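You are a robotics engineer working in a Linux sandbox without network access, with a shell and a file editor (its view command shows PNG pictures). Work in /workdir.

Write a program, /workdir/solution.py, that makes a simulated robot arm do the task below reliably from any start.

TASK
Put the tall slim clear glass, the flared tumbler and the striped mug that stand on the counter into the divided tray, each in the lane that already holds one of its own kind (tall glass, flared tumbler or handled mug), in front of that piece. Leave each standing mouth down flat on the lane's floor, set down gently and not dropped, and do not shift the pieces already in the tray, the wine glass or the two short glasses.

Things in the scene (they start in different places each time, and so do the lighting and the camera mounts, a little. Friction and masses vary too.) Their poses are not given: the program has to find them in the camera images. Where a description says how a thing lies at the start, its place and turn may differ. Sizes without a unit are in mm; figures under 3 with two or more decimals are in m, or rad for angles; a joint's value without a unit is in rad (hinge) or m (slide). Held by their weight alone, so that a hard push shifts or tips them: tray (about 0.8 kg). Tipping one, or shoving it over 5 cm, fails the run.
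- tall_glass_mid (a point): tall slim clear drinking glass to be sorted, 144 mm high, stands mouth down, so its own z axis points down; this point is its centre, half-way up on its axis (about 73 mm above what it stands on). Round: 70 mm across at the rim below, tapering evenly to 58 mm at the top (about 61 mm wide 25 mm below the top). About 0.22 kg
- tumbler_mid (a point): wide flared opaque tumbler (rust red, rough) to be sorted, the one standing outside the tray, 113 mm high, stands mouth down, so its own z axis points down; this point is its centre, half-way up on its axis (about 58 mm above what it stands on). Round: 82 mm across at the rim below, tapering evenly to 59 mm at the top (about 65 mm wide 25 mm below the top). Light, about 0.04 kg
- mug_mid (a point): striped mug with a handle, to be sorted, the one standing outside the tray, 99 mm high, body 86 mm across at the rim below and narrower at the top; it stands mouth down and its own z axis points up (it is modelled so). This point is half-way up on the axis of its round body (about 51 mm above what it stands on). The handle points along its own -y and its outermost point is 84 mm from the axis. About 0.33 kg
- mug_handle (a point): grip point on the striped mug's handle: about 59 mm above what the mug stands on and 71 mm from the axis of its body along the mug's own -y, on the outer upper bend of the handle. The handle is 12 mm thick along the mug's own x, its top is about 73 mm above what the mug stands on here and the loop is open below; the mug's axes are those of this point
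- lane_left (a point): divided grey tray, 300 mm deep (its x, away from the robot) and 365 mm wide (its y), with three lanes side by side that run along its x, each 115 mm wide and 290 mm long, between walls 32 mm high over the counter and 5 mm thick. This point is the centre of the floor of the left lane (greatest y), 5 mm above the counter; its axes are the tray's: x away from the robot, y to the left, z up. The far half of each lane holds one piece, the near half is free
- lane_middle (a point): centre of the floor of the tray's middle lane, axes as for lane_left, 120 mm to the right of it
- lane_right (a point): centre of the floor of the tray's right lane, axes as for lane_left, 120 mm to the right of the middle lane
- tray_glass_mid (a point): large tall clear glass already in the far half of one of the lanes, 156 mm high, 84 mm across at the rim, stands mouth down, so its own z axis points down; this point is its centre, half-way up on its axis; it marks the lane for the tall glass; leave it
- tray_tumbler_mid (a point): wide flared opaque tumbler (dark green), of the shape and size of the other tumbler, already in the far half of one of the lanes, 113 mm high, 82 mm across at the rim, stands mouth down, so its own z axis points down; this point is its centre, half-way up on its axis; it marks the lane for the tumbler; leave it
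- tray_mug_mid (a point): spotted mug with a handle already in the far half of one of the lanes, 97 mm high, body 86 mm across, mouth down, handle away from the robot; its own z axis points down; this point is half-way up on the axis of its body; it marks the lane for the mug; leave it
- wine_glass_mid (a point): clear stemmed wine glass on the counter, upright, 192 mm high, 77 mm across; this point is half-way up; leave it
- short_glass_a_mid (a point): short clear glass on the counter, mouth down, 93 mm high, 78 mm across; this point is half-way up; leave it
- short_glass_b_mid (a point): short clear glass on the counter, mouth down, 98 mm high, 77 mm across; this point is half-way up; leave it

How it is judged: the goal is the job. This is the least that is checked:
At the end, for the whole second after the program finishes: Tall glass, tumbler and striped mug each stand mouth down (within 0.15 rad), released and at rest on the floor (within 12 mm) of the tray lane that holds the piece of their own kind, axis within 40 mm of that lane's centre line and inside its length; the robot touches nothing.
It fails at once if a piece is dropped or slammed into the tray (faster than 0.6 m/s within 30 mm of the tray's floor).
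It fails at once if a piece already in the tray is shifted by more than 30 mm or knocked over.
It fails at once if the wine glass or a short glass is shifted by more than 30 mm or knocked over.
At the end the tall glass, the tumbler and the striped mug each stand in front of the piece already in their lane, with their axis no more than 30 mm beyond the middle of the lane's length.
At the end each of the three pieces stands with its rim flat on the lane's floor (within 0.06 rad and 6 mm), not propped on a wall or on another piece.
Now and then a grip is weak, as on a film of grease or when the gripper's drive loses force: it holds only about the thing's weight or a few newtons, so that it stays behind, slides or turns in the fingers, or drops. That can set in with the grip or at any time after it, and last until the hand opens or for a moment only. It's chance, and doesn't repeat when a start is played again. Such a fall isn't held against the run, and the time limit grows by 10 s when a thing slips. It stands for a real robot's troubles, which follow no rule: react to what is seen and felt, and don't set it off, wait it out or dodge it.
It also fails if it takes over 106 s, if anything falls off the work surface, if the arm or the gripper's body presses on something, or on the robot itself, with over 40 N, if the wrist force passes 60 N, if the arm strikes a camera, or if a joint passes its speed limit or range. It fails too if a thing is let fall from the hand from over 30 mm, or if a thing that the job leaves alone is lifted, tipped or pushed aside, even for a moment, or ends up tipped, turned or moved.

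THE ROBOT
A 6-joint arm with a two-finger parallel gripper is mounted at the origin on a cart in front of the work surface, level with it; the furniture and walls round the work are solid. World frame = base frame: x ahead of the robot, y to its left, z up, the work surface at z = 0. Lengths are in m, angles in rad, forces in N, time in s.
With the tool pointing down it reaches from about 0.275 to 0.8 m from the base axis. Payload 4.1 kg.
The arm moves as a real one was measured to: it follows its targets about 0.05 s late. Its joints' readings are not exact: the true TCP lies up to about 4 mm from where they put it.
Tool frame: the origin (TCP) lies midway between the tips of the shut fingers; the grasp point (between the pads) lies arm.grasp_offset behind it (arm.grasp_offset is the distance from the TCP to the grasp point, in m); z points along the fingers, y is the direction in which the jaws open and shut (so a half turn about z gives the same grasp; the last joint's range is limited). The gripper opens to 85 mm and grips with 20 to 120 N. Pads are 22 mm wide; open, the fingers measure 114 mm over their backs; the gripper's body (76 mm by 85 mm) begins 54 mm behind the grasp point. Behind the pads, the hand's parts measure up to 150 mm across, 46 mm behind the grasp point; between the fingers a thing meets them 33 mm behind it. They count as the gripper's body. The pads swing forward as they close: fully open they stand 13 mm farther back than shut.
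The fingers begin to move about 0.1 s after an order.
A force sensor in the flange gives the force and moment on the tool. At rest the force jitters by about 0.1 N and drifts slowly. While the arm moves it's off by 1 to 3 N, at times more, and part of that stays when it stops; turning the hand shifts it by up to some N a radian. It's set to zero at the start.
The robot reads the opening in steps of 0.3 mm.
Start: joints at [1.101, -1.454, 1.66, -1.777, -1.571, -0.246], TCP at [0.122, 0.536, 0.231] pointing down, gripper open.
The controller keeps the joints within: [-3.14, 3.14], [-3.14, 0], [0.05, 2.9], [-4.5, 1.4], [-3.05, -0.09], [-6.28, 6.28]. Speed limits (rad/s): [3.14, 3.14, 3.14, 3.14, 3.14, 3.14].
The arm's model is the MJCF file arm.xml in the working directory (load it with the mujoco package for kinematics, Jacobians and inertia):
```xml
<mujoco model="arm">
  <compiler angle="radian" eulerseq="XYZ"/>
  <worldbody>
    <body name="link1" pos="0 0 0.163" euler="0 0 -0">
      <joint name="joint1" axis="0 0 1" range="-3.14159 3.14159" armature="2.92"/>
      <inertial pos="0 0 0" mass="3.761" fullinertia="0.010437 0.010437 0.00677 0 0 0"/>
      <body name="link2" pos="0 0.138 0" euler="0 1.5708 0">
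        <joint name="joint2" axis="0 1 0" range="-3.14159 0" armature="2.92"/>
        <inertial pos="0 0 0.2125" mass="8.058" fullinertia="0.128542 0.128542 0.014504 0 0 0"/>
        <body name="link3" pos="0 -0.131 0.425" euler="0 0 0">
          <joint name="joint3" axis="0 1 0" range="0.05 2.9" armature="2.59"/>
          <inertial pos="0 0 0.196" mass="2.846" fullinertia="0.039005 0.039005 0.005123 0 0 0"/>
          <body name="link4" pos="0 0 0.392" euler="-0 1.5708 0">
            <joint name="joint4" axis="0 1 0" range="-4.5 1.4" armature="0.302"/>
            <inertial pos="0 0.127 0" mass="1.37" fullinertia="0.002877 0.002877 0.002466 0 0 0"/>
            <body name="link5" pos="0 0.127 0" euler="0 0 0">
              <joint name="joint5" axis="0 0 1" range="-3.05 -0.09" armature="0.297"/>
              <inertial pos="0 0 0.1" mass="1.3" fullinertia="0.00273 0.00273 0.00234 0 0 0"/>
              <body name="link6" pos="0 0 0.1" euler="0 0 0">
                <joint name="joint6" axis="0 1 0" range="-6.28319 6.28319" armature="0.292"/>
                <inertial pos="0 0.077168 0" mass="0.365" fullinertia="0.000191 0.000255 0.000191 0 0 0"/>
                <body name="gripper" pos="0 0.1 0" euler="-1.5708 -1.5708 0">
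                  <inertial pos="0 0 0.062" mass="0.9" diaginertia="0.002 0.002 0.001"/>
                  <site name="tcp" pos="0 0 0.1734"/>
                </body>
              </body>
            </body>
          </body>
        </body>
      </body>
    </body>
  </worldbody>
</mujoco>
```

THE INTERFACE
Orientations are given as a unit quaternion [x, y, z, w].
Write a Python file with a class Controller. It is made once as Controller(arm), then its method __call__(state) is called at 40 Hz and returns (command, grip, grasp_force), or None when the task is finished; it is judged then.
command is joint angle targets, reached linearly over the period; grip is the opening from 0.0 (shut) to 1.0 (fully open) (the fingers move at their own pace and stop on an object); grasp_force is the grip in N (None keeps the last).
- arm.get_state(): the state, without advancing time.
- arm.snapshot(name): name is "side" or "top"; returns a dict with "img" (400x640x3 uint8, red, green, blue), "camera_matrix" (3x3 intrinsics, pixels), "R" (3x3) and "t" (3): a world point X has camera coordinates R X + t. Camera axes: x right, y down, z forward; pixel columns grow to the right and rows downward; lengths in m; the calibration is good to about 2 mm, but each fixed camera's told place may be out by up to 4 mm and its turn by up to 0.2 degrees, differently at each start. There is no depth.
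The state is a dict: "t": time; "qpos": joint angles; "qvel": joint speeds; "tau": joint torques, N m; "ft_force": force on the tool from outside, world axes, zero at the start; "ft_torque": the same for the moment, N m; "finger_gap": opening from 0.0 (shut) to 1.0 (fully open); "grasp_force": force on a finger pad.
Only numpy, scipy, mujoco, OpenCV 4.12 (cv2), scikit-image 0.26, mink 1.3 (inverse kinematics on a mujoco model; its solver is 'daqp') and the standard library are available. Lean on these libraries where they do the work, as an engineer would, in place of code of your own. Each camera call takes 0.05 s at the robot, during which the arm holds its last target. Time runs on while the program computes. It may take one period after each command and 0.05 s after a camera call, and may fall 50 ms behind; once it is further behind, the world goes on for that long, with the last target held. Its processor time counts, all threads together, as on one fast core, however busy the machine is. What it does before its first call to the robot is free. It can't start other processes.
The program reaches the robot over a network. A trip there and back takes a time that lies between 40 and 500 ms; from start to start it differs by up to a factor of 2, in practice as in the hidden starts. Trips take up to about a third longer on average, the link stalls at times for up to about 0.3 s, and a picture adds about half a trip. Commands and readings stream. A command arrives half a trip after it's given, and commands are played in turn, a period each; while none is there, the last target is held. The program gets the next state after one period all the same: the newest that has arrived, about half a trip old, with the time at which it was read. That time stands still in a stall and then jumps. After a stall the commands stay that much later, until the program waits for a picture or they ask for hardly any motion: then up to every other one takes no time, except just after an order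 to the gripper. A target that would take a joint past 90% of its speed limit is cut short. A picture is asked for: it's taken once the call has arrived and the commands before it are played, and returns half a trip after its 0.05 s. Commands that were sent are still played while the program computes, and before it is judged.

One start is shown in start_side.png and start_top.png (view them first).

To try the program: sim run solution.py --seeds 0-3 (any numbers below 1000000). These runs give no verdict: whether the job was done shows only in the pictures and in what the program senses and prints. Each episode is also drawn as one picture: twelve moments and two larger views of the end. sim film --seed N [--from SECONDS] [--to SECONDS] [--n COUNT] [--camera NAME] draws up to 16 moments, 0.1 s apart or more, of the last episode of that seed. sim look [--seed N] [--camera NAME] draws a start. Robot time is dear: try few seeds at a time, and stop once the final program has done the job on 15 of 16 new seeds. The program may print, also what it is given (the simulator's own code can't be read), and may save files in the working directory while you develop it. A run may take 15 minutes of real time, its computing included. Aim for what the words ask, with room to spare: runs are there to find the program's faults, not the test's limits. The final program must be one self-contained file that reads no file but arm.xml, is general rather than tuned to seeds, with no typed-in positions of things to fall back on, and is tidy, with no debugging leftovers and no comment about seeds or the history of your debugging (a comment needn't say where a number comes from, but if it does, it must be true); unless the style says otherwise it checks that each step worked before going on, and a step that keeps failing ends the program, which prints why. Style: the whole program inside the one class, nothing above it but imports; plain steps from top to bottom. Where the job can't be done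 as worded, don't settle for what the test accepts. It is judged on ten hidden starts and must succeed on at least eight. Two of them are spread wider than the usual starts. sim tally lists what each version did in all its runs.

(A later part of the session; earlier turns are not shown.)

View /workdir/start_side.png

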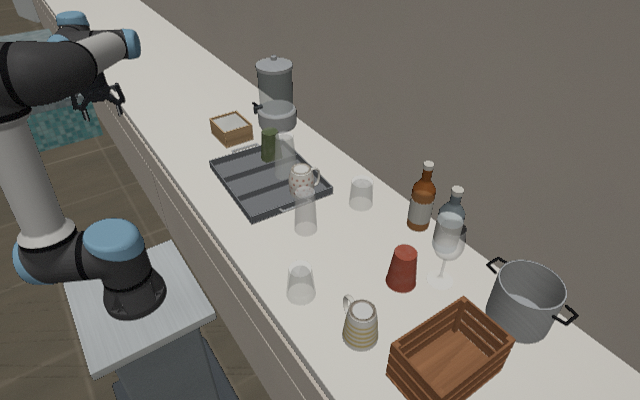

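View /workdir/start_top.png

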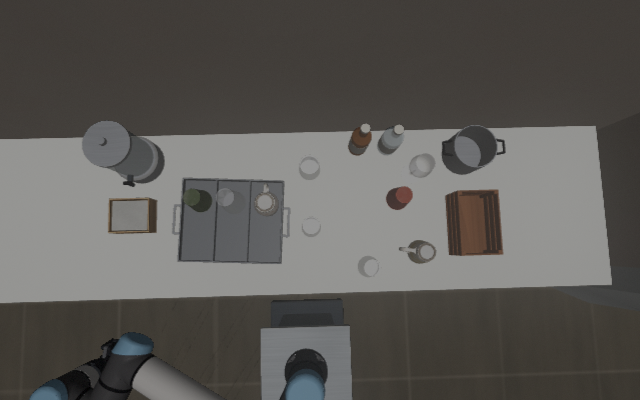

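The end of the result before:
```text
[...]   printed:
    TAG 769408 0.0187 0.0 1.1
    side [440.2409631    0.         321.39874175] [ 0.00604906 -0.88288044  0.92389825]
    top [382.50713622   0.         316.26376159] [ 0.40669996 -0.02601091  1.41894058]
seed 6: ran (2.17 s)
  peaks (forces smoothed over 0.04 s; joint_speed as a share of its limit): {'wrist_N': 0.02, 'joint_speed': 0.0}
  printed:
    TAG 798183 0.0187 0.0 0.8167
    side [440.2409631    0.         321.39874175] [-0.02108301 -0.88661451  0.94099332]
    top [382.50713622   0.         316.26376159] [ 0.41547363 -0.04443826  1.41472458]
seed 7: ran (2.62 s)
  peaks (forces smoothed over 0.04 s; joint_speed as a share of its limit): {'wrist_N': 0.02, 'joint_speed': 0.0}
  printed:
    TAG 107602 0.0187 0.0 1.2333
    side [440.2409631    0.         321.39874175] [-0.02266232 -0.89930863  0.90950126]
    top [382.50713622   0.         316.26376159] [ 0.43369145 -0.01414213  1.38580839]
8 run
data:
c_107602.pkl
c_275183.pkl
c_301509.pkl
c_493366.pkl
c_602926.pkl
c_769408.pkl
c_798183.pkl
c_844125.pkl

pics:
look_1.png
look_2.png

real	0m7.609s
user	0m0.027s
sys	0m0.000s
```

```bash
cd /workdir; i=0; for t in 493366 844125 301509 275183 602926 769408 798183 107602; do mv data/c_$t.pkl data/s$i.pkl; i=$((i+1)); done
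cat > v.py <<'E'
import pickle,cv2,numpy as np
D=[pickle.load(open(f'data/s{i}.pkl','rb')) for i in range(8)]
for k in (0,1):
  ims=[cv2.resize(d['top']['img'][105:315,70:550,::-1],None,fx=2,fy=2,interpolation=cv2.INTER_CUBIC) for d in D[4*k:4*k+4]]
  ims2=[cv2.resize(d['side']['img'][90:400,160:560,::-1],(960,744),interpolation=cv2.INTER_CUBIC) for d in D[4*k:4*k+4]]
  cv2.imwrite(f'pics/t{k}.png',np.vstack([np.hstack(ims[:2]),np.hstack(ims[2:])]))
  cv2.imwrite(f'pics/s{k}.png',np.vstack([np.hstack(ims2[:2]),np.hstack(ims2[2:])]))
cv2.imwrite('pics/t.png',np.vstack([cv2.imread('pics/t0.png'),cv2.imread('pics/t1.png')]))
for d in D: print((d['top']['img'].astype(float)-d['top2']['img']).std(),(d['side']['img'].astype(float)-d['side2']['img']).std())
E
python v.py
```

View /workdir/pics/t.png

View /workdir/pics/s0.png

View /workdir/pics/s1.png

```text
0.9749313380525999 1.7889328841936203
1.0174898393994813 1.7105587033187108
1.0153504318689484 1.7124729165930868
0.999559049577695 1.8696085600805226
1.0604188970887836 1.6504132037327972
1.0816689044288565 1.8696433680091455
1.0464722551245411 1.967231522713512
1.069996198091655 1.7214246299554414
```

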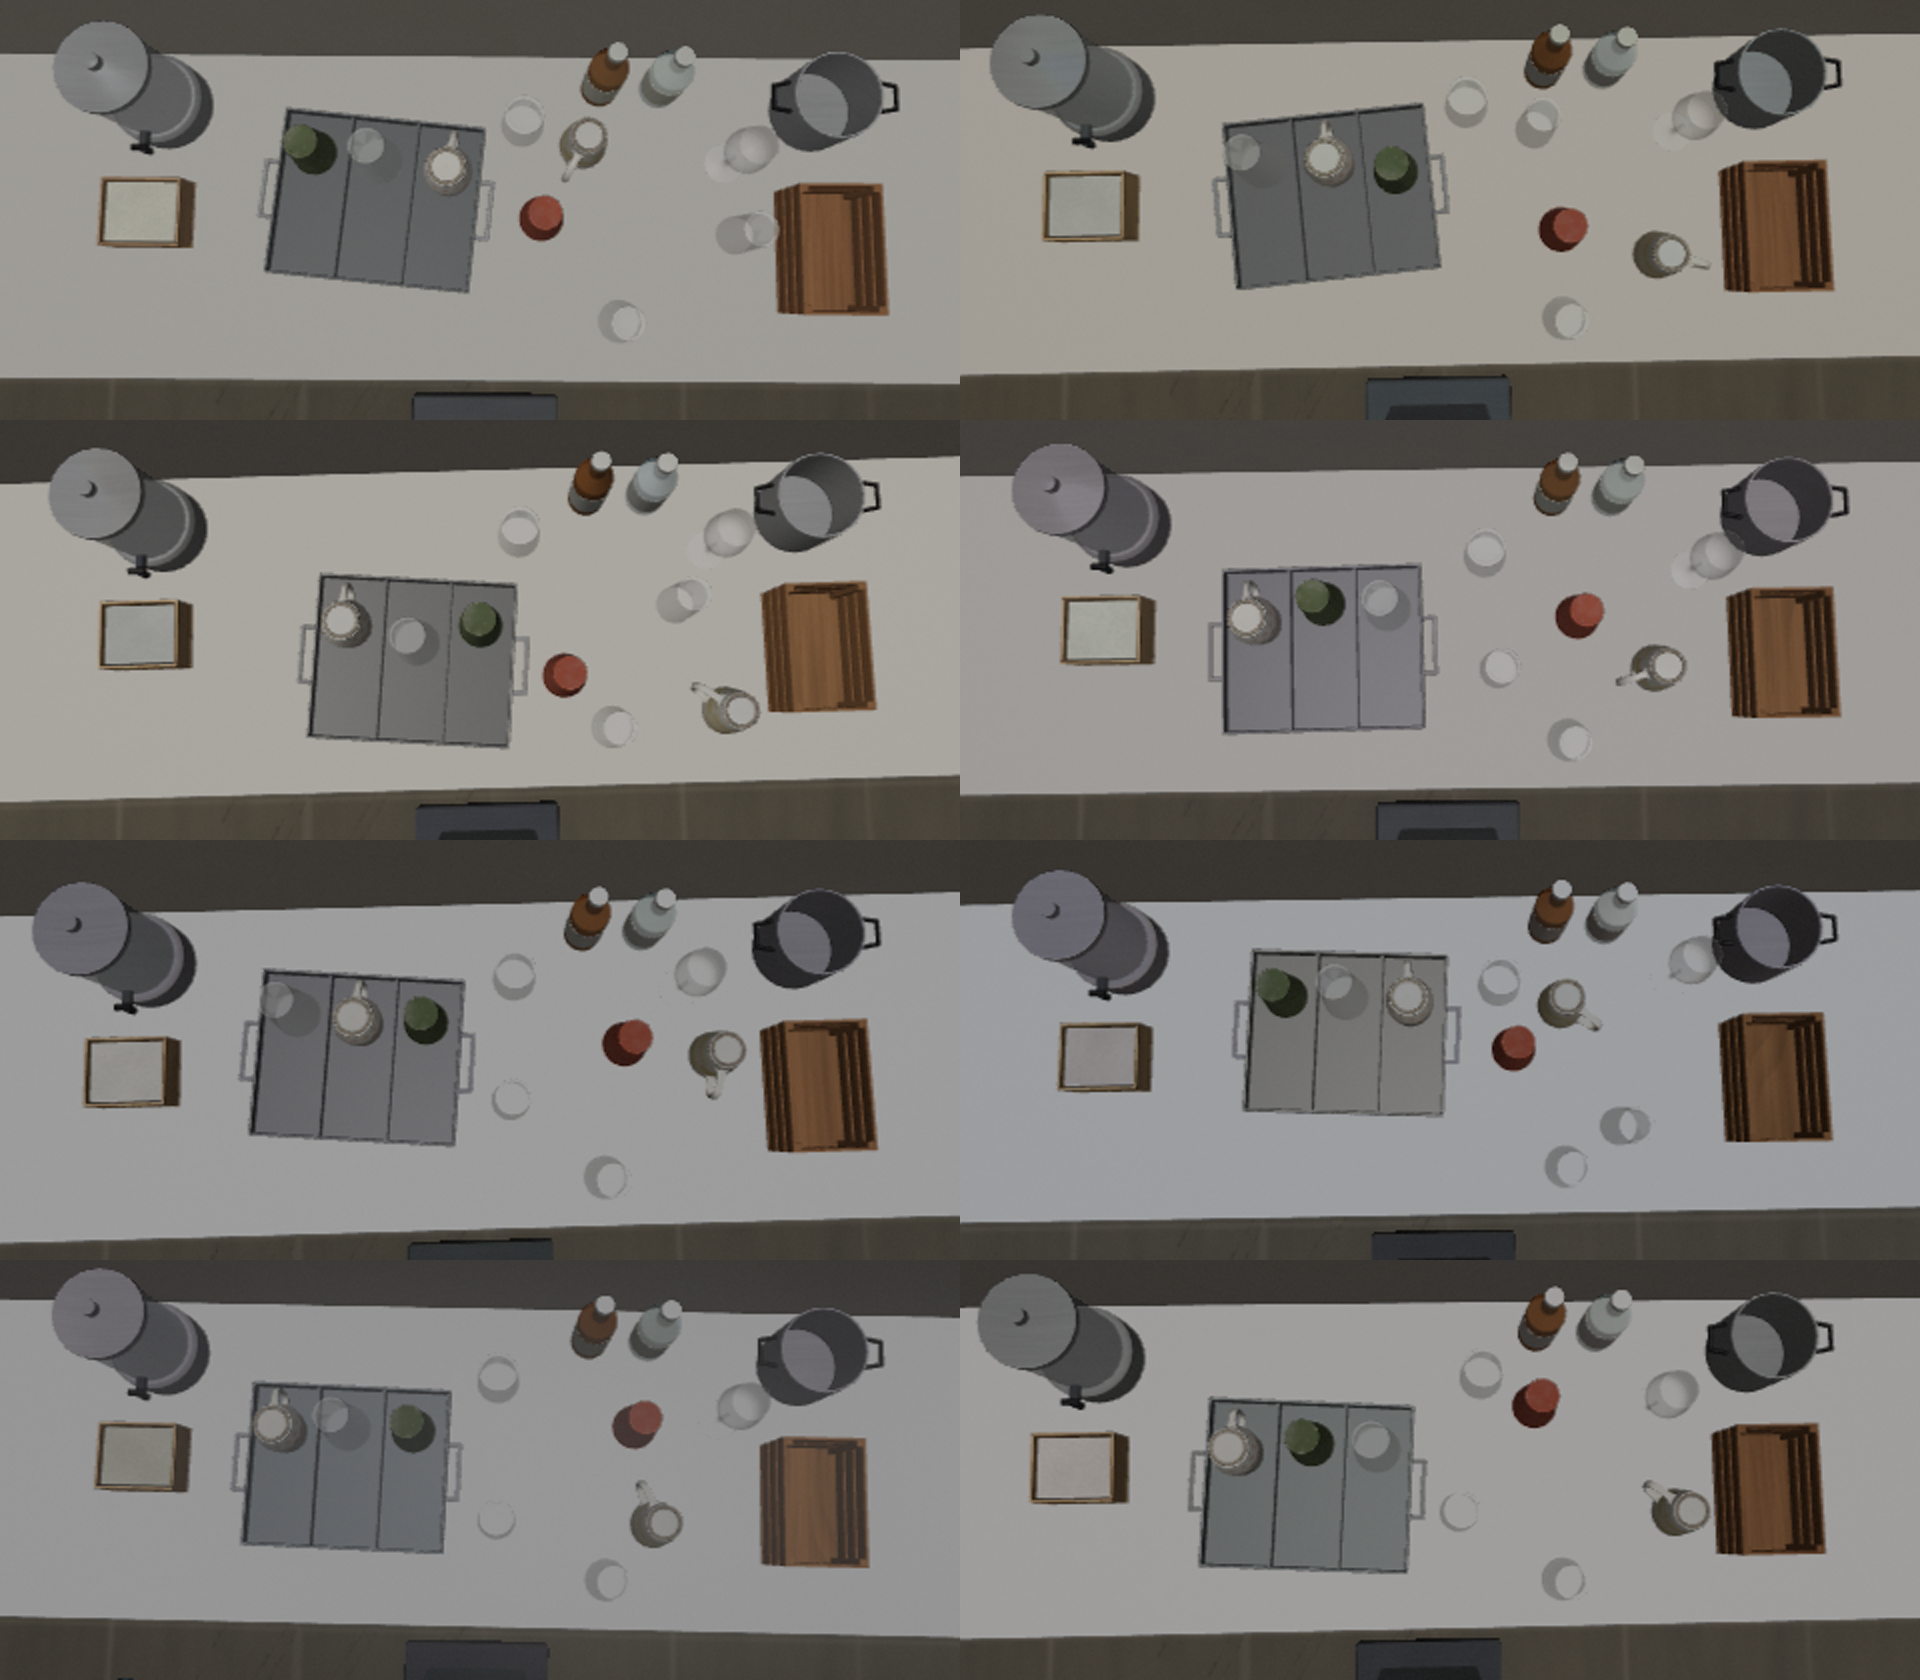

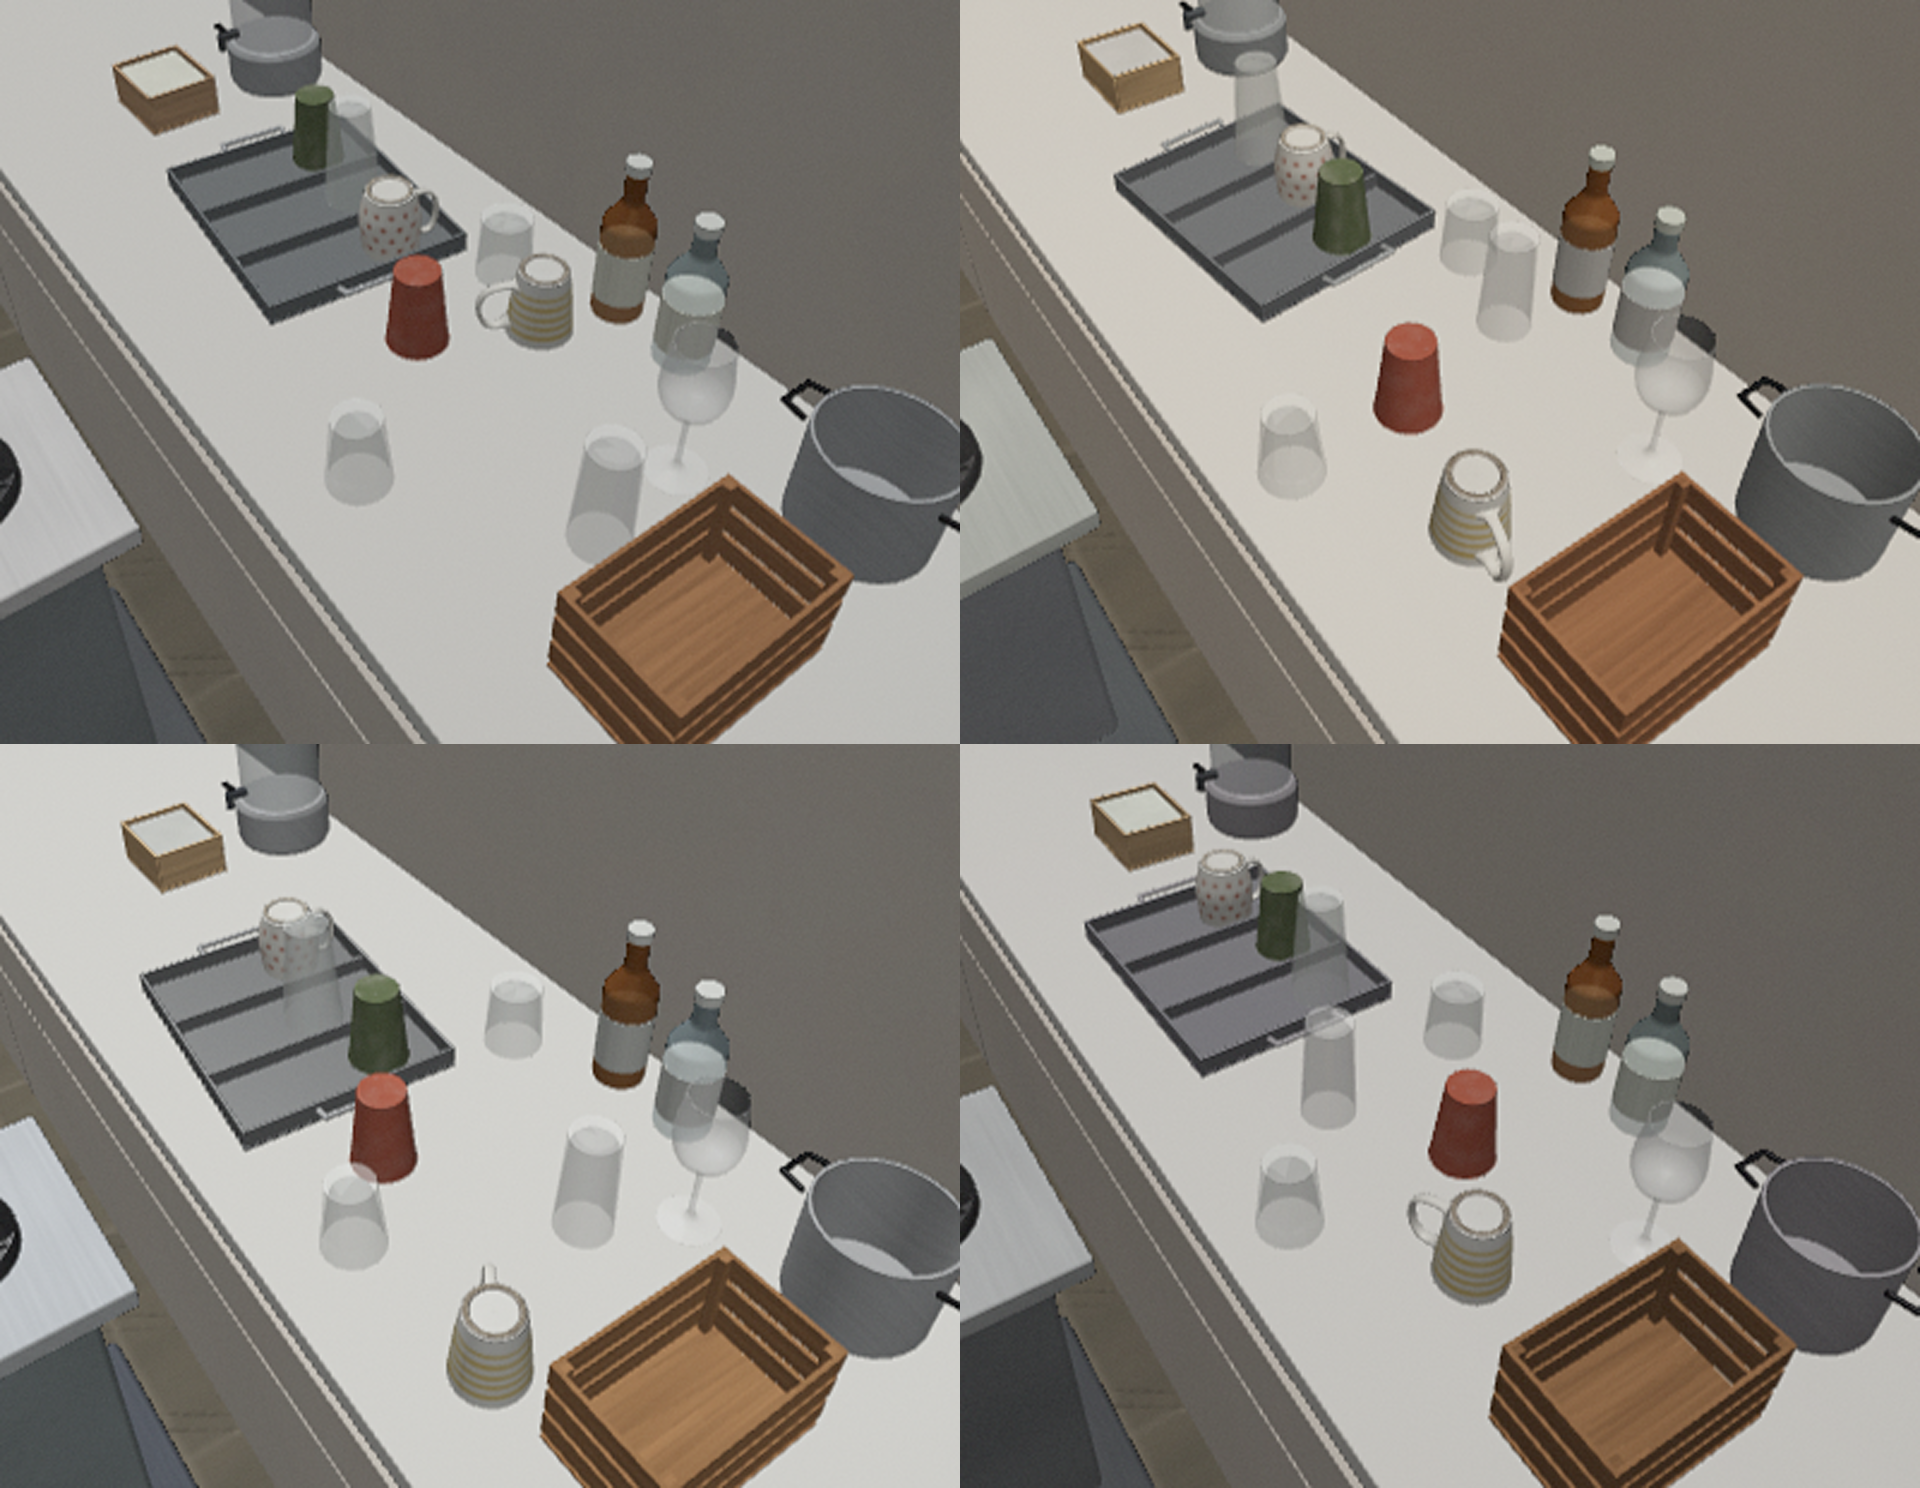

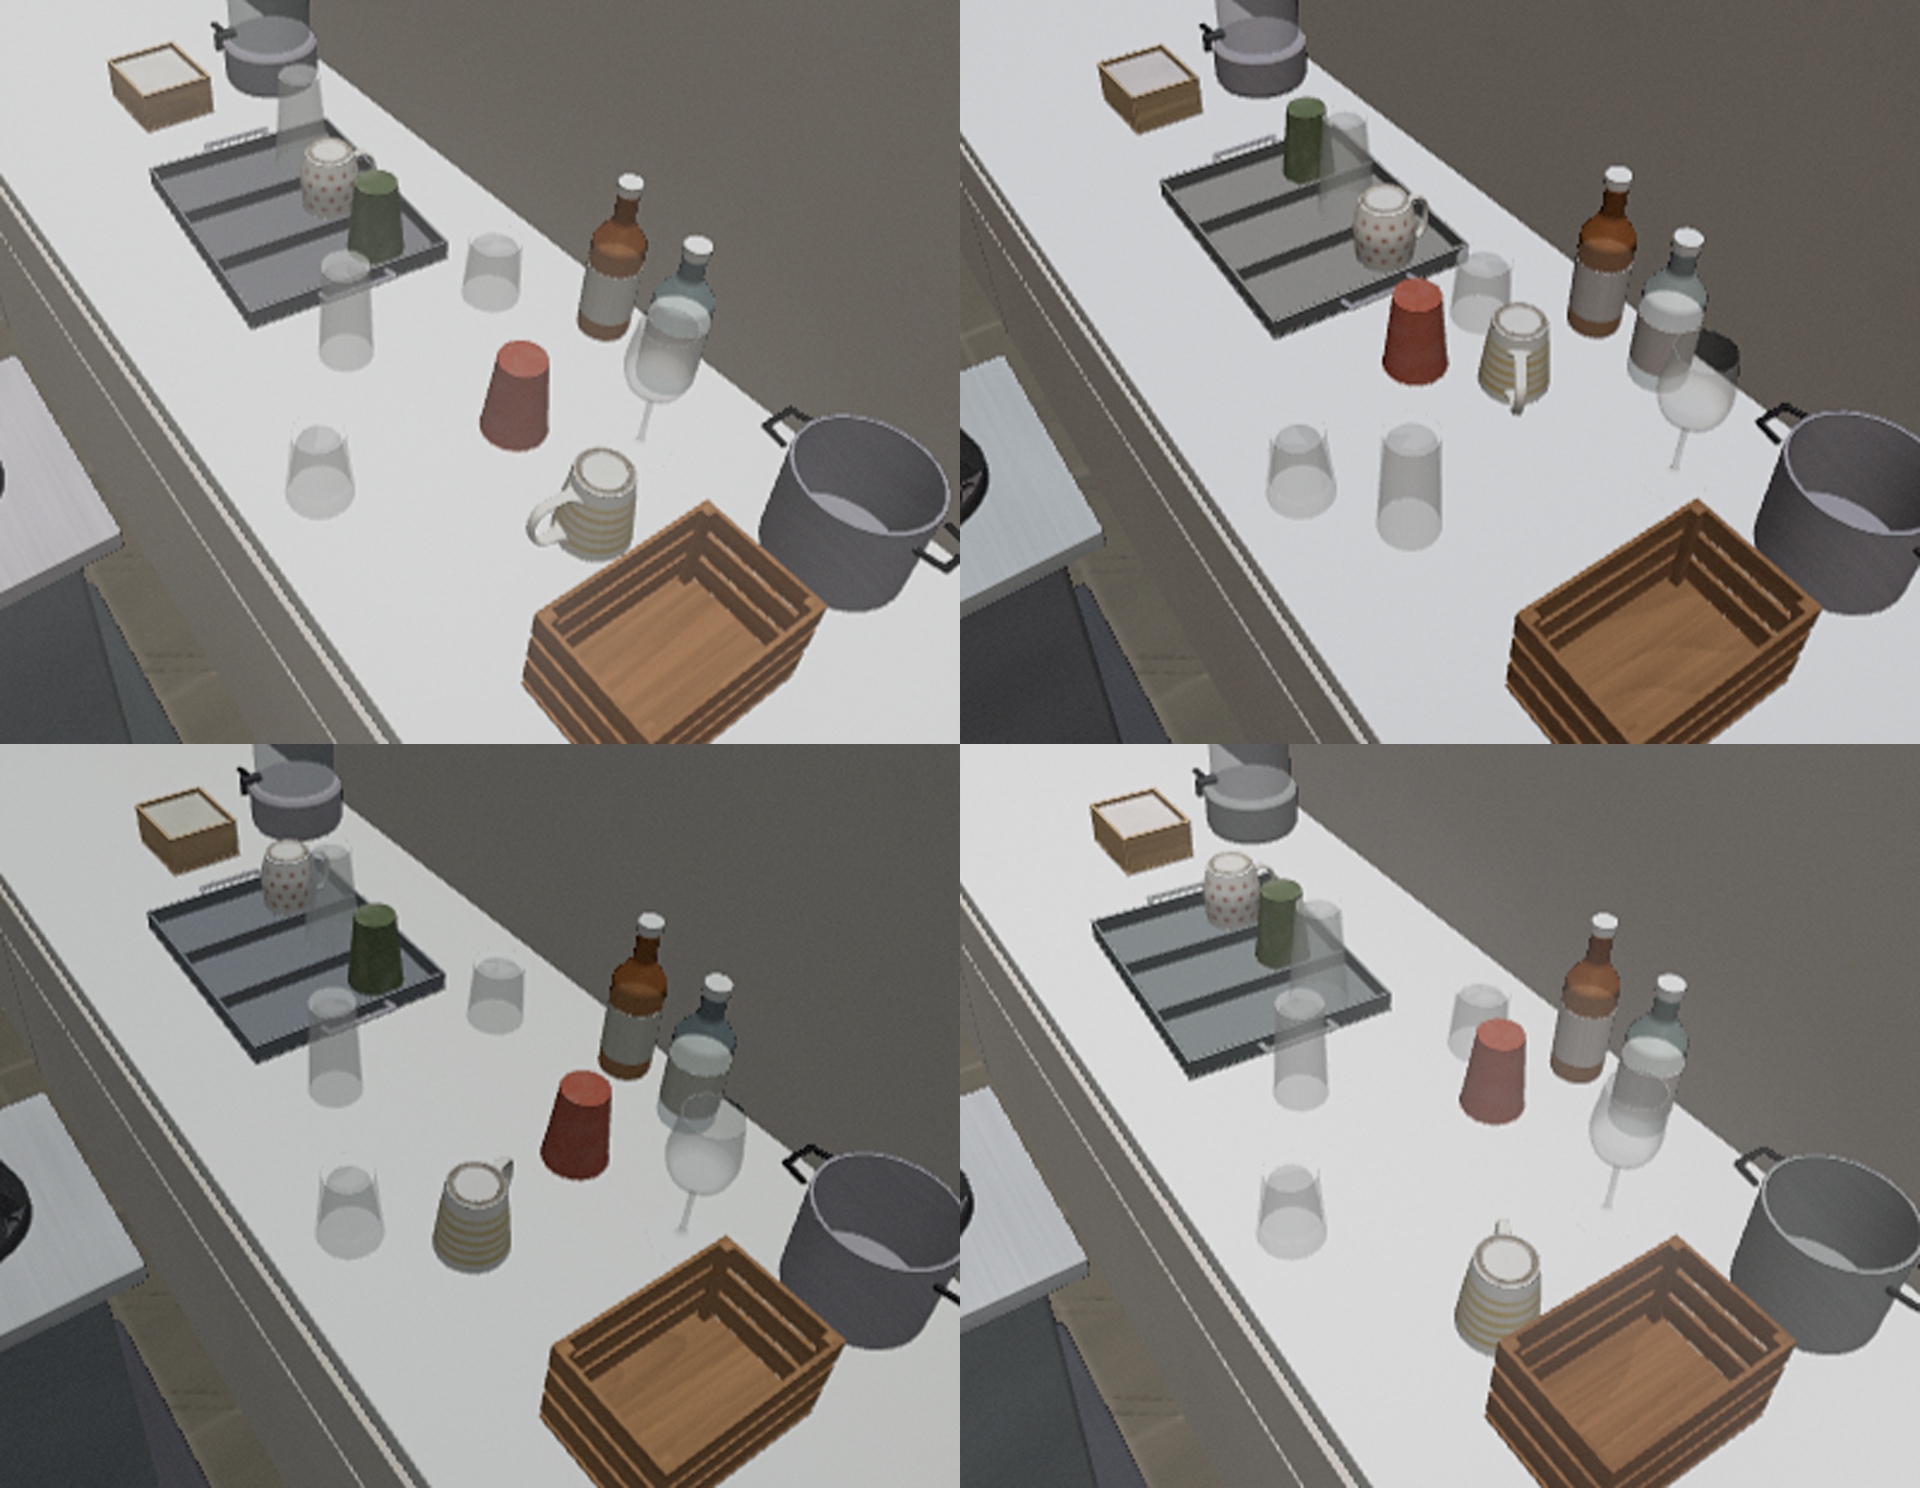

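```bash
cd /workdir; cat > v.py <<'E'
import pickle,cv2,numpy as np
D=[pickle.load(open(f'data/s{i}.pkl','rb')) for i in range(8)]
tops=[(588,137),(1669-960,255),(738,711-420),(1667-960,665-420),(726,1051-840),(1566-960,998-840),(662,1523-1260),(1689-960,1511-1260)]
def back(c,uv,z):
    C=-c['R'].T@c['t']; d=c['R'].T@np.linalg.solve(c['camera_matrix'],[*uv,1]); return C+d*(z-C[2])/d[2]
def proj(c,X):
    p=(X@c['R'].T+c['t'])@c['camera_matrix'].T; return (p[...,:2]/p[...,2:]).astype(np.float32)
rows=[[],[]]
for d,t in zip(D,tops):
    P=back(d['top'],(t[0]/2+70,t[1]/2+105),.099); print(P); P[2]=.05
    for k,n in enumerate(('side','top')):
        u=proj(d[n],P); im=((d[n]['img'].astype(int)+d[n+'2']['img'])//2).astype(np.uint8)
        w=(80,60)[k]
        rows[k].append(cv2.resize(cv2.getRectSubPix(im,(w,w),(int(u[0])+.5,int(u[1])+.5)),(480,480),interpolation=cv2.INTER_CUBIC))
cv2.imwrite('pics/t.png',np.vstack([np.hstack(r[i:i+4]) for i in (0,4) for r in rows])[...,::-1])
for uv in [(300,105+57/2),(300,105+381/2),(70+775/2,105+240/2)]: print(back(D[0]['top'],uv,0))
E
python v.py
```

View /workdir/pics/t.png

```text
[ 0.69126712 -0.17962912  0.099     ]
[ 0.45093208 -0.39955253  0.099     ]
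[ 0.3963715 -0.4443312  0.099    ]
[ 0.4809129  -0.39448086  0.099     ]
[ 0.55786617 -0.43182102  0.099     ]
[ 0.64335754 -0.23143707  0.099     ]
[ 0.458039   -0.32983467  0.099     ]
[ 0.46429426 -0.45162483  0.099     ]
[0.86223693 0.04590175 0.        ]
[0.26693974 0.04076937 0.        ]
[ 0.52180388 -0.53190904  0.        ]
```

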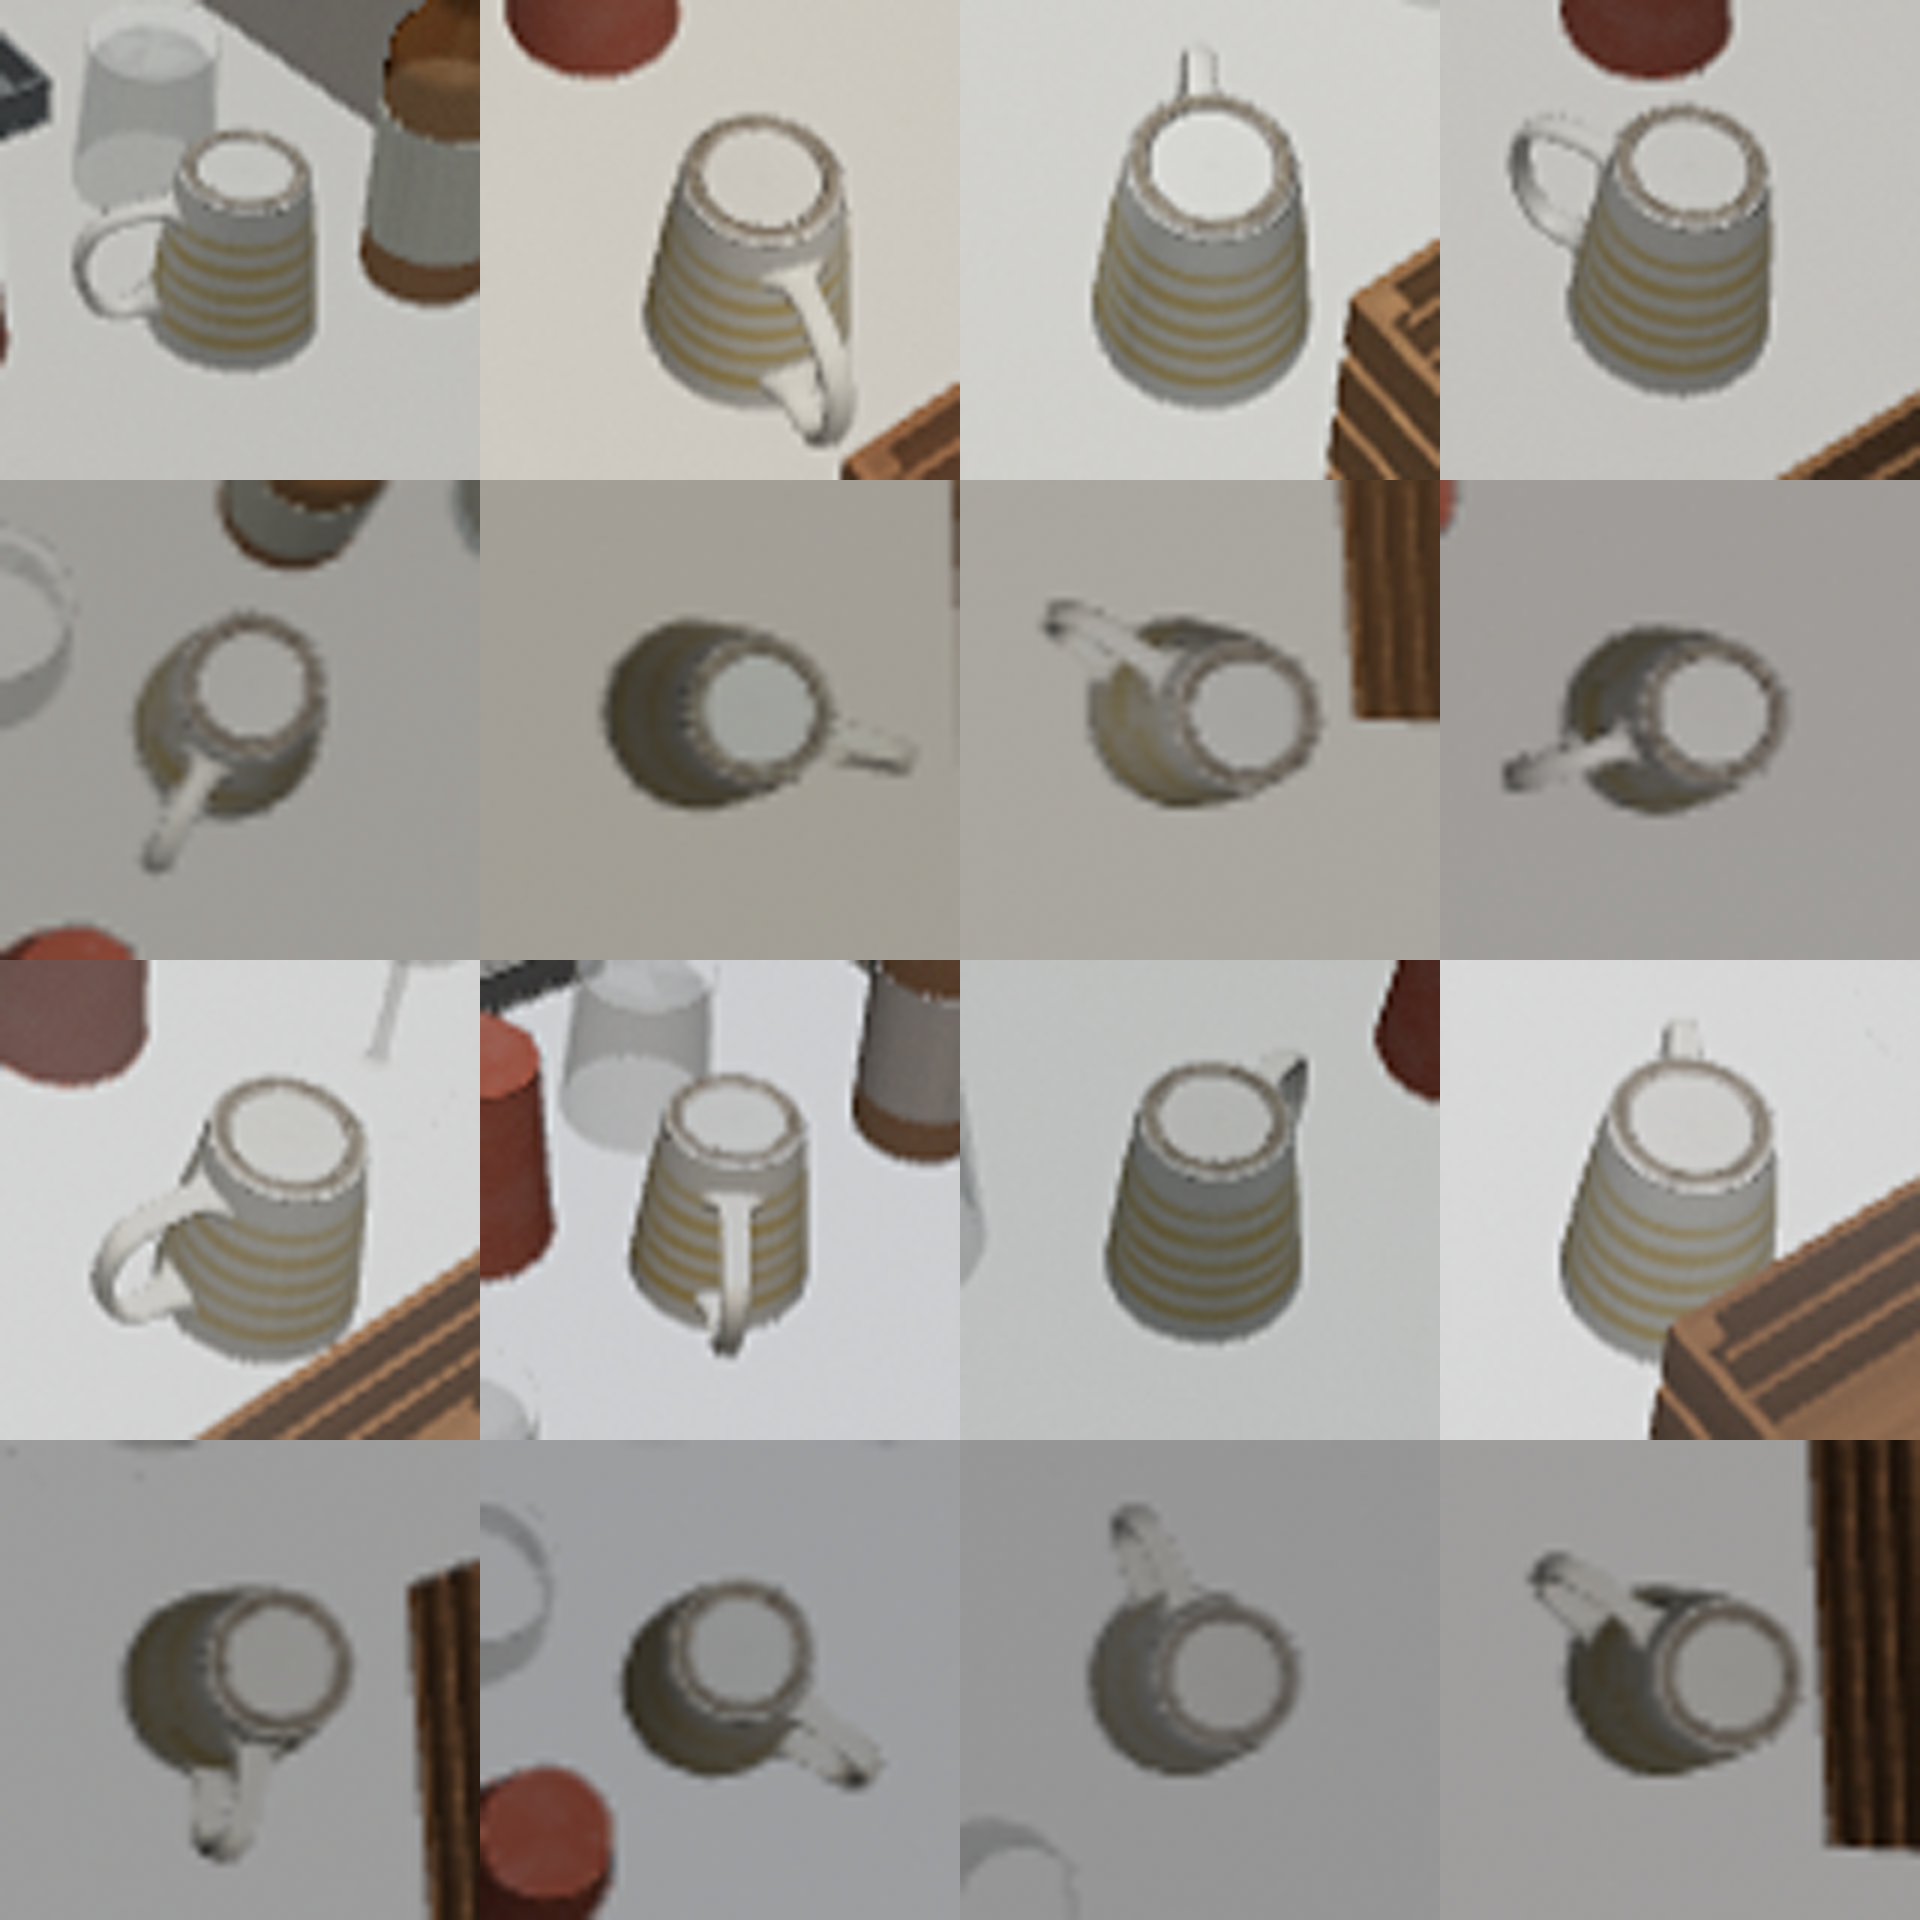

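```bash
cd /workdir; cat > proto.py <<'E'
import pickle,cv2,numpy as np,time
from scipy import ndimage as ndi, optimize
np.set_printoptions(precision=4,suppress=True,linewidth=200)
def prep(s):
    im=s['img'].astype(np.float32); b=cv2.GaussianBlur(im,(0,0),.6)
    gx=cv2.Scharr(b,-1,1,0)/32; gy=cv2.Scharr(b,-1,0,1)/32
    xx,yy,xy=(gx*gx).mean(2),(gy*gy).mean(2),(gx*gy).mean(2); e=xx+yy
    f=np.dstack([xx-yy,2*xy])/(0.3*e+0.7*cv2.dilate(e,np.ones((3,3)))+4)[...,None]
    return dict(s,C=-s['R'].T@s['t'],f=[cv2.GaussianBlur(f,(0,0),q) for q in (.5,1.2)])
def proj(c,X):
    p=(X@c['R'].T+c['t'])@c['camera_matrix'].T; return (p[...,:2]/p[...,2:])
def unit(v): return v/(np.linalg.norm(v,axis=-1,keepdims=True)+1e-12)
def outline(c,P,a,sh):
    h,r0,r1,clear=sh
    v=c['C']-P; va=(v*a).sum(-1,keepdims=True); rad=v-va*a; rho=np.linalg.norm(rad,axis=-1,keepdims=True)
    e1=rad/rho; e2=np.cross(a,e1); lim=(r0-(r0-r1)/h*va)/rho; p0=np.arccos(np.clip(lim,-1,1))
    ring=np.linspace(0,2*np.pi,24,endpoint=False)+0*lim; s=np.linspace(.08,.92,10); o=np.ones(10)
    phi=np.hstack([ring,ring,p0*o,-p0*o]); u=np.r_[np.zeros(24),np.ones(24),s,s][:,None]
    w=np.hstack([(np.cos(ring)>lim)|(va<0)|clear,(np.cos(ring)>lim)|(va>h)|clear,(abs(lim)<1)*np.ones(20)])
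    cs,sn=np.cos(phi)[...,None],np.sin(phi)[...,None]
    n=cs*e1[:,None]+sn*e2[:,None]; X=P[:,None]+u*h*a[:,None]+(r0+(r1-r0)*u)*n
    T=cs*e2[:,None]-sn*e1[:,None]; T[:,48:]=a[:,None]+(r1-r0)/h*n[:,48:]
    return X,T,w
def escore(c,X,T,w,l):
    p=proj(c,X); t=unit(proj(c,X+1e-3*T)-p); f=cv2.remap(c['f'][l],p.astype(np.float32),None,cv2.INTER_LINEAR)
    return ((f[...,0]*(t[...,1]**2-t[...,0]**2)-2*f[...,1]*t[...,0]*t[...,1])*w).sum(1)/w.sum(1)
SH=dict(glass=(.144,.035,.029,True),tumbler=(.113,.041,.0295,False),mug=(.099,.043,.030,False),short=(.095,.0385,.032,True),tglass=(.156,.042,.032,True))
def sc(cs,P,sh,l): return np.array([escore(c,*outline(c,P,P*0+[0,0,1],sh),l) for c in cs])
def grid(x,y): return np.stack(np.meshgrid(x,y,[0.],indexing='ij'),-1).reshape(-1,3)
def refine(cs,p,sh):
    for st in (.002,.0005):
        G=p+grid(np.arange(-4,5)*st,np.arange(-4,5)*st); s=sc(cs,G,sh,0).mean(0); p=G[s.argmax()]
    return p,s.max()
if __name__=='__main__':
  for i in range(8):
    d=pickle.load(open(f'data/s{i}.pkl','rb')); cs=[prep(d[n]) for n in ('side','top')]
    x,y=np.arange(.28,.84,.008),np.arange(-.65,.6,.008); G=grid(x,y)
    for k,sh in SH.items():
        t=time.time(); S=sc(cs,G,sh,1).mean(0).reshape(len(x),-1); pk=np.flatnonzero(S==ndi.maximum_filter(S,9)); pk=pk[np.argsort(-S.flat[pk])][:3]
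        out=f'{i} {k:8s}'
        for j in pk:
            (a,sa),(b,sb)=[refine([c],G[j],sh) for c in cs]
            out+=f' | {b[0]:.3f} {b[1]:6.3f} c{S.flat[j]:.2f} s{sa:.2f} t{sb:.2f} d{(a-b)[0]*1e3:5.1f},{(a-b)[1]*1e3:5.1f}'
        print(out,'%.2f'%(time.time()-t))
E
python proto.py
```

```text
0 glass    | 0.531 -0.456 c0.25 s0.44 t0.47 d -5.5,  1.0 | 0.560 -0.098 c0.24 s0.23 t0.47 d -7.5,-10.0 | 0.805 -0.212 c0.23 s0.36 t0.37 d -5.0,  6.5 0.36
0 tumbler  | 0.561 -0.103 c0.34 s0.61 t0.72 d -5.5,  1.0 | 0.697 -0.180 c0.27 s0.30 t0.50 d -6.5,  0.0 | 0.681  0.314 c0.27 s0.45 t0.58 d -4.5,  4.0 0.28
0 mug      | 0.699 -0.181 c0.35 s0.51 t0.56 d -7.0,  4.5 | 0.562 -0.104 c0.35 s0.47 t0.69 d  1.0, 11.5 | 0.639  0.072 c0.29 s0.30 t0.50 d -5.0,  0.5 0.27
0 short    | 0.563 -0.104 c0.31 s0.44 t0.56 d -8.0,  1.5 | 0.697 -0.174 c0.29 s0.40 t0.37 d -6.5, -7.0 | 0.644  0.074 c0.28 s0.27 t0.49 d-11.0,  0.0 0.28
0 tglass   | 0.560 -0.102 c0.25 s0.22 t0.51 d -2.0,  3.0 | 0.694 -0.178 c0.20 s0.20 t0.40 d -5.0, -0.5 | 0.666  0.195 c0.17 s0.20 t0.34 d -3.5,  5.0 0.28
1 glass    | 0.688 -0.187 c0.26 s0.51 t0.51 d  5.0, -8.0 | 0.799 -0.206 c0.22 s0.32 t0.38 d  6.0, -3.5 | 0.344 -0.225 c0.20 s0.26 t0.41 d  5.0,-10.5 0.29
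1 tumbler  | 0.505 -0.231 c0.32 s0.67 t0.70 d  4.0, -7.5 | 0.455 -0.402 c0.30 s0.38 t0.56 d -6.0,-15.5 | 0.616  0.069 c0.28 s0.51 t0.64 d  7.0, -4.0 0.28
1 mug      | 0.455 -0.404 c0.37 s0.51 t0.62 d  5.0, -5.5 | 0.505 -0.233 c0.34 s0.53 t0.66 d 11.5,  3.0 | 0.617  0.069 c0.26 s0.39 t0.64 d 12.0,  7.0 0.33
1 short    | 0.458 -0.401 c0.31 s0.38 t0.41 d  0.5, -6.0 | 0.506 -0.232 c0.27 s0.43 t0.50 d 12.5,  5.5 | 0.690 -0.189 c0.26 s0.31 t0.43 d  6.0, -3.5 0.28
1 tglass   | 0.503 -0.228 c0.19 s0.20 t0.43 d  7.5, -7.0 | 0.454 -0.399 c0.18 s0.22 t0.38 d  5.5,-10.0 | 0.632  0.309 c0.17 s0.30 t0.30 d  6.5, -7.0 0.28
2 glass    | 0.597 -0.367 c0.28 s0.56 t0.43 d  0.0,  6.0 | 0.378 -0.237 c0.24 s0.24 t0.42 d -5.5, -0.5 | 0.466 -0.155 c0.24 s0.15 t0.47 d  2.5, -1.0 0.29
2 tumbler  | 0.472 -0.158 c0.38 s0.60 t0.70 d -1.0,  7.0 | 0.398 -0.449 c0.32 s0.43 t0.45 d -1.0,  4.0 | 0.569 -0.003 c0.30 s0.52 t0.61 d  2.0, 11.5 0.28
2 mug      | 0.398 -0.452 c0.37 s0.56 t0.51 d  1.5,  8.5 | 0.471 -0.159 c0.30 s0.41 t0.62 d  5.0, 15.0 | 0.571 -0.003 c0.27 s0.34 t0.62 d  0.5, 11.5 0.29
2 short    | 0.472 -0.160 c0.31 s0.38 t0.57 d -2.0,  7.0 | 0.393 -0.444 c0.29 s0.37 t0.39 d  6.5, -3.0 | 0.374 -0.243 c0.29 s0.41 t0.37 d -0.5,  6.5 0.29
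2 tglass   | 0.471 -0.156 c0.25 s0.22 t0.57 d  1.5, 11.0 | 0.400 -0.445 c0.21 s0.25 t0.32 d -1.0,  1.5 | 0.568 -0.005 c0.20 s0.17 t0.50 d  6.0, 13.0 0.28
3 glass    | 0.483 -0.107 c0.29 s0.53 t0.39 d  0.0,  0.0 | 0.357 -0.231 c0.27 s0.33 t0.42 d -5.0, -3.0 | 0.802 -0.214 c0.23 s0.33 t0.39 d  4.0,  6.5 0.29
3 tumbler  | 0.578 -0.257 c0.42 s0.66 t0.70 d -0.5,  2.5 | 0.481 -0.395 c0.37 s0.41 t0.48 d  0.0,  2.5 | 0.608  0.214 c0.35 s0.48 t0.62 d  3.5,  4.0 0.29
3 mug      | 0.482 -0.397 c0.40 s0.55 t0.55 d  1.0,  6.0 | 0.579 -0.259 c0.34 s0.49 t0.67 d  5.0, 11.0 | 0.567  0.332 c0.29 s0.35 t0.42 d 13.0,  3.5 0.29
3 short    | 0.352 -0.234 c0.32 s0.43 t0.37 d  0.5,  0.5 | 0.578 -0.257 c0.31 s0.44 t0.50 d  0.0,  3.0 | 0.485 -0.395 c0.31 s0.35 t0.37 d -3.0, -1.0 0.28
3 tglass   | 0.598  0.094 c0.26 s0.29 t0.46 d  4.0,  4.0 | 0.576 -0.254 c0.20 s0.20 t0.39 d  4.5,  2.5 | 0.606  0.211 c0.20 s0.16 t0.38 d  9.0,  7.0 0.28
4 glass    | 0.799 -0.208 c0.26 s0.33 t0.40 d  0.5, -2.5 | 0.486 -0.067 c0.25 s0.58 t0.32 d  5.5, -5.0 | 0.353 -0.227 c0.21 s0.26 t0.42 d -3.0, -9.0 0.29
4 tumbler  | 0.587 -0.275 c0.36 s0.67 t0.69 d  2.0, -7.5 | 0.638  0.086 c0.33 s0.44 t0.63 d  4.0, -2.5 | 0.563 -0.434 c0.25 s0.34 t0.46 d -1.5,-13.5 0.31
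4 mug      | 0.588 -0.278 c0.34 s0.53 t0.64 d 10.0,  3.0 | 0.564 -0.437 c0.32 s0.47 t0.52 d  2.5, -4.0 | 0.639  0.086 c0.31 s0.38 t0.62 d 11.0, 10.5 0.28
4 short    | 0.588 -0.276 c0.31 s0.44 t0.52 d  2.0, -6.5 | 0.802 -0.322 c0.29 s0.36 t0.40 d  2.0,  4.0 | 0.711 -0.078 c0.29 s0.44 t0.49 d  2.5, -7.0 0.28
4 tglass   | 0.637  0.086 c0.20 s0.15 t0.41 d  5.0, -3.0 | 0.661  0.319 c0.19 s0.20 t0.40 d  4.0, -0.5 | 0.800 -0.321 c0.18 s0.26 t0.27 d -8.0,  2.5 0.29
5 glass    | 0.422 -0.332 c0.32 s0.48 t0.56 d -0.5,  0.0 | 0.802 -0.212 c0.25 s0.35 t0.38 d  2.5,  9.0 | 0.354 -0.229 c0.24 s0.31 t0.39 d -5.5, -5.5 0.30
5 tumbler  | 0.568 -0.142 c0.37 s0.60 t0.71 d -0.5,  1.0 | 0.649 -0.231 c0.33 s0.32 t0.55 d -8.0,-11.5 | 0.676  0.281 c0.29 s0.49 t0.62 d  0.5,  7.0 0.28
5 mug      | 0.650 -0.233 c0.41 s0.51 t0.60 d  1.0,  4.5 | 0.569 -0.143 c0.33 s0.47 t0.65 d  5.5, 11.5 | 0.660  0.044 c0.30 s0.40 t0.42 d  1.0, 11.0 0.28
5 short    | 0.648 -0.232 c0.32 s0.34 t0.43 d  1.5, -1.0 | 0.569 -0.144 c0.31 s0.41 t0.53 d -1.0,  3.0 | 0.664  0.044 c0.27 s0.28 t0.42 d-11.5,  6.0 0.27
5 tglass   | 0.566 -0.142 c0.21 s0.21 t0.45 d  6.5,  2.5 | 0.648 -0.231 c0.21 s0.24 t0.39 d  1.0,  0.0 | 0.670  0.167 c0.20 s0.16 t0.46 d  4.0,  9.0 0.32
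6 glass    | 0.361 -0.243 c0.28 s0.33 t0.41 d -1.5,  0.5 | 0.460 -0.048 c0.27 s0.60 t0.32 d  7.0, 10.5 | 0.803 -0.211 c0.24 s0.31 t0.37 d  7.0,  8.5 0.28
6 tumbler  | 0.640 -0.297 c0.40 s0.67 t0.71 d  5.5,  5.0 | 0.459 -0.333 c0.35 s0.36 t0.53 d  4.5,  3.5 | 0.623  0.115 c0.30 s0.52 t0.63 d 10.5, 11.0 0.28
6 mug      | 0.460 -0.335 c0.39 s0.53 t0.59 d  6.0,  8.5 | 0.642 -0.299 c0.34 s0.48 t0.67 d  8.5, 11.5 | 0.625  0.116 c0.28 s0.35 t0.60 d  9.5, 10.0 0.28
6 short    | 0.458 -0.332 c0.32 s0.36 t0.45 d  3.0,  5.0 | 0.641 -0.297 c0.31 s0.43 t0.52 d  4.5,  5.0 | 0.356 -0.249 c0.31 s0.41 t0.43 d  4.5,  7.0 0.29
6 tglass   | 0.459 -0.331 c0.23 s0.32 t0.41 d  7.0,  4.5 | 0.357 -0.244 c0.20 s0.17 t0.33 d  3.5,  9.0 | 0.622  0.114 c0.18 s0.23 t0.40 d 15.5, 13.5 0.28
7 glass    | 0.474 -0.060 c0.31 s0.58 t0.32 d -3.0,  2.0 | 0.803 -0.212 c0.24 s0.36 t0.39 d -1.0,  9.0 | 0.351 -0.243 c0.24 s0.31 t0.35 d -3.5, -2.0 0.28
7 tumbler  | 0.664 -0.204 c0.43 s0.66 t0.70 d -1.5,  3.0 | 0.599  0.202 c0.31 s0.45 t0.62 d  2.5, 10.0 | 0.466 -0.458 c0.30 s0.32 t0.49 d -3.5,  4.0 0.28
7 mug      | 0.466 -0.459 c0.34 s0.49 t0.53 d -0.5,  7.5 | 0.666 -0.205 c0.34 s0.50 t0.66 d  5.5, 13.5 | 0.601  0.204 c0.27 s0.29 t0.59 d  3.5, 12.5 0.29
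7 short    | 0.665 -0.204 c0.31 s0.43 t0.52 d -2.0,  4.0 | 0.349 -0.250 c0.27 s0.39 t0.42 d -1.5,  6.5 | 0.463 -0.455 c0.26 s0.30 t0.38 d  1.0,  6.0 0.28
7 tglass   | 0.588  0.084 c0.24 s0.27 t0.46 d  4.0,  9.5 | 0.659 -0.200 c0.22 s0.25 t0.36 d  6.0,  3.0 | 0.353 -0.241 c0.18 s0.18 t0.28 d -2.0, -8.0 0.27
```

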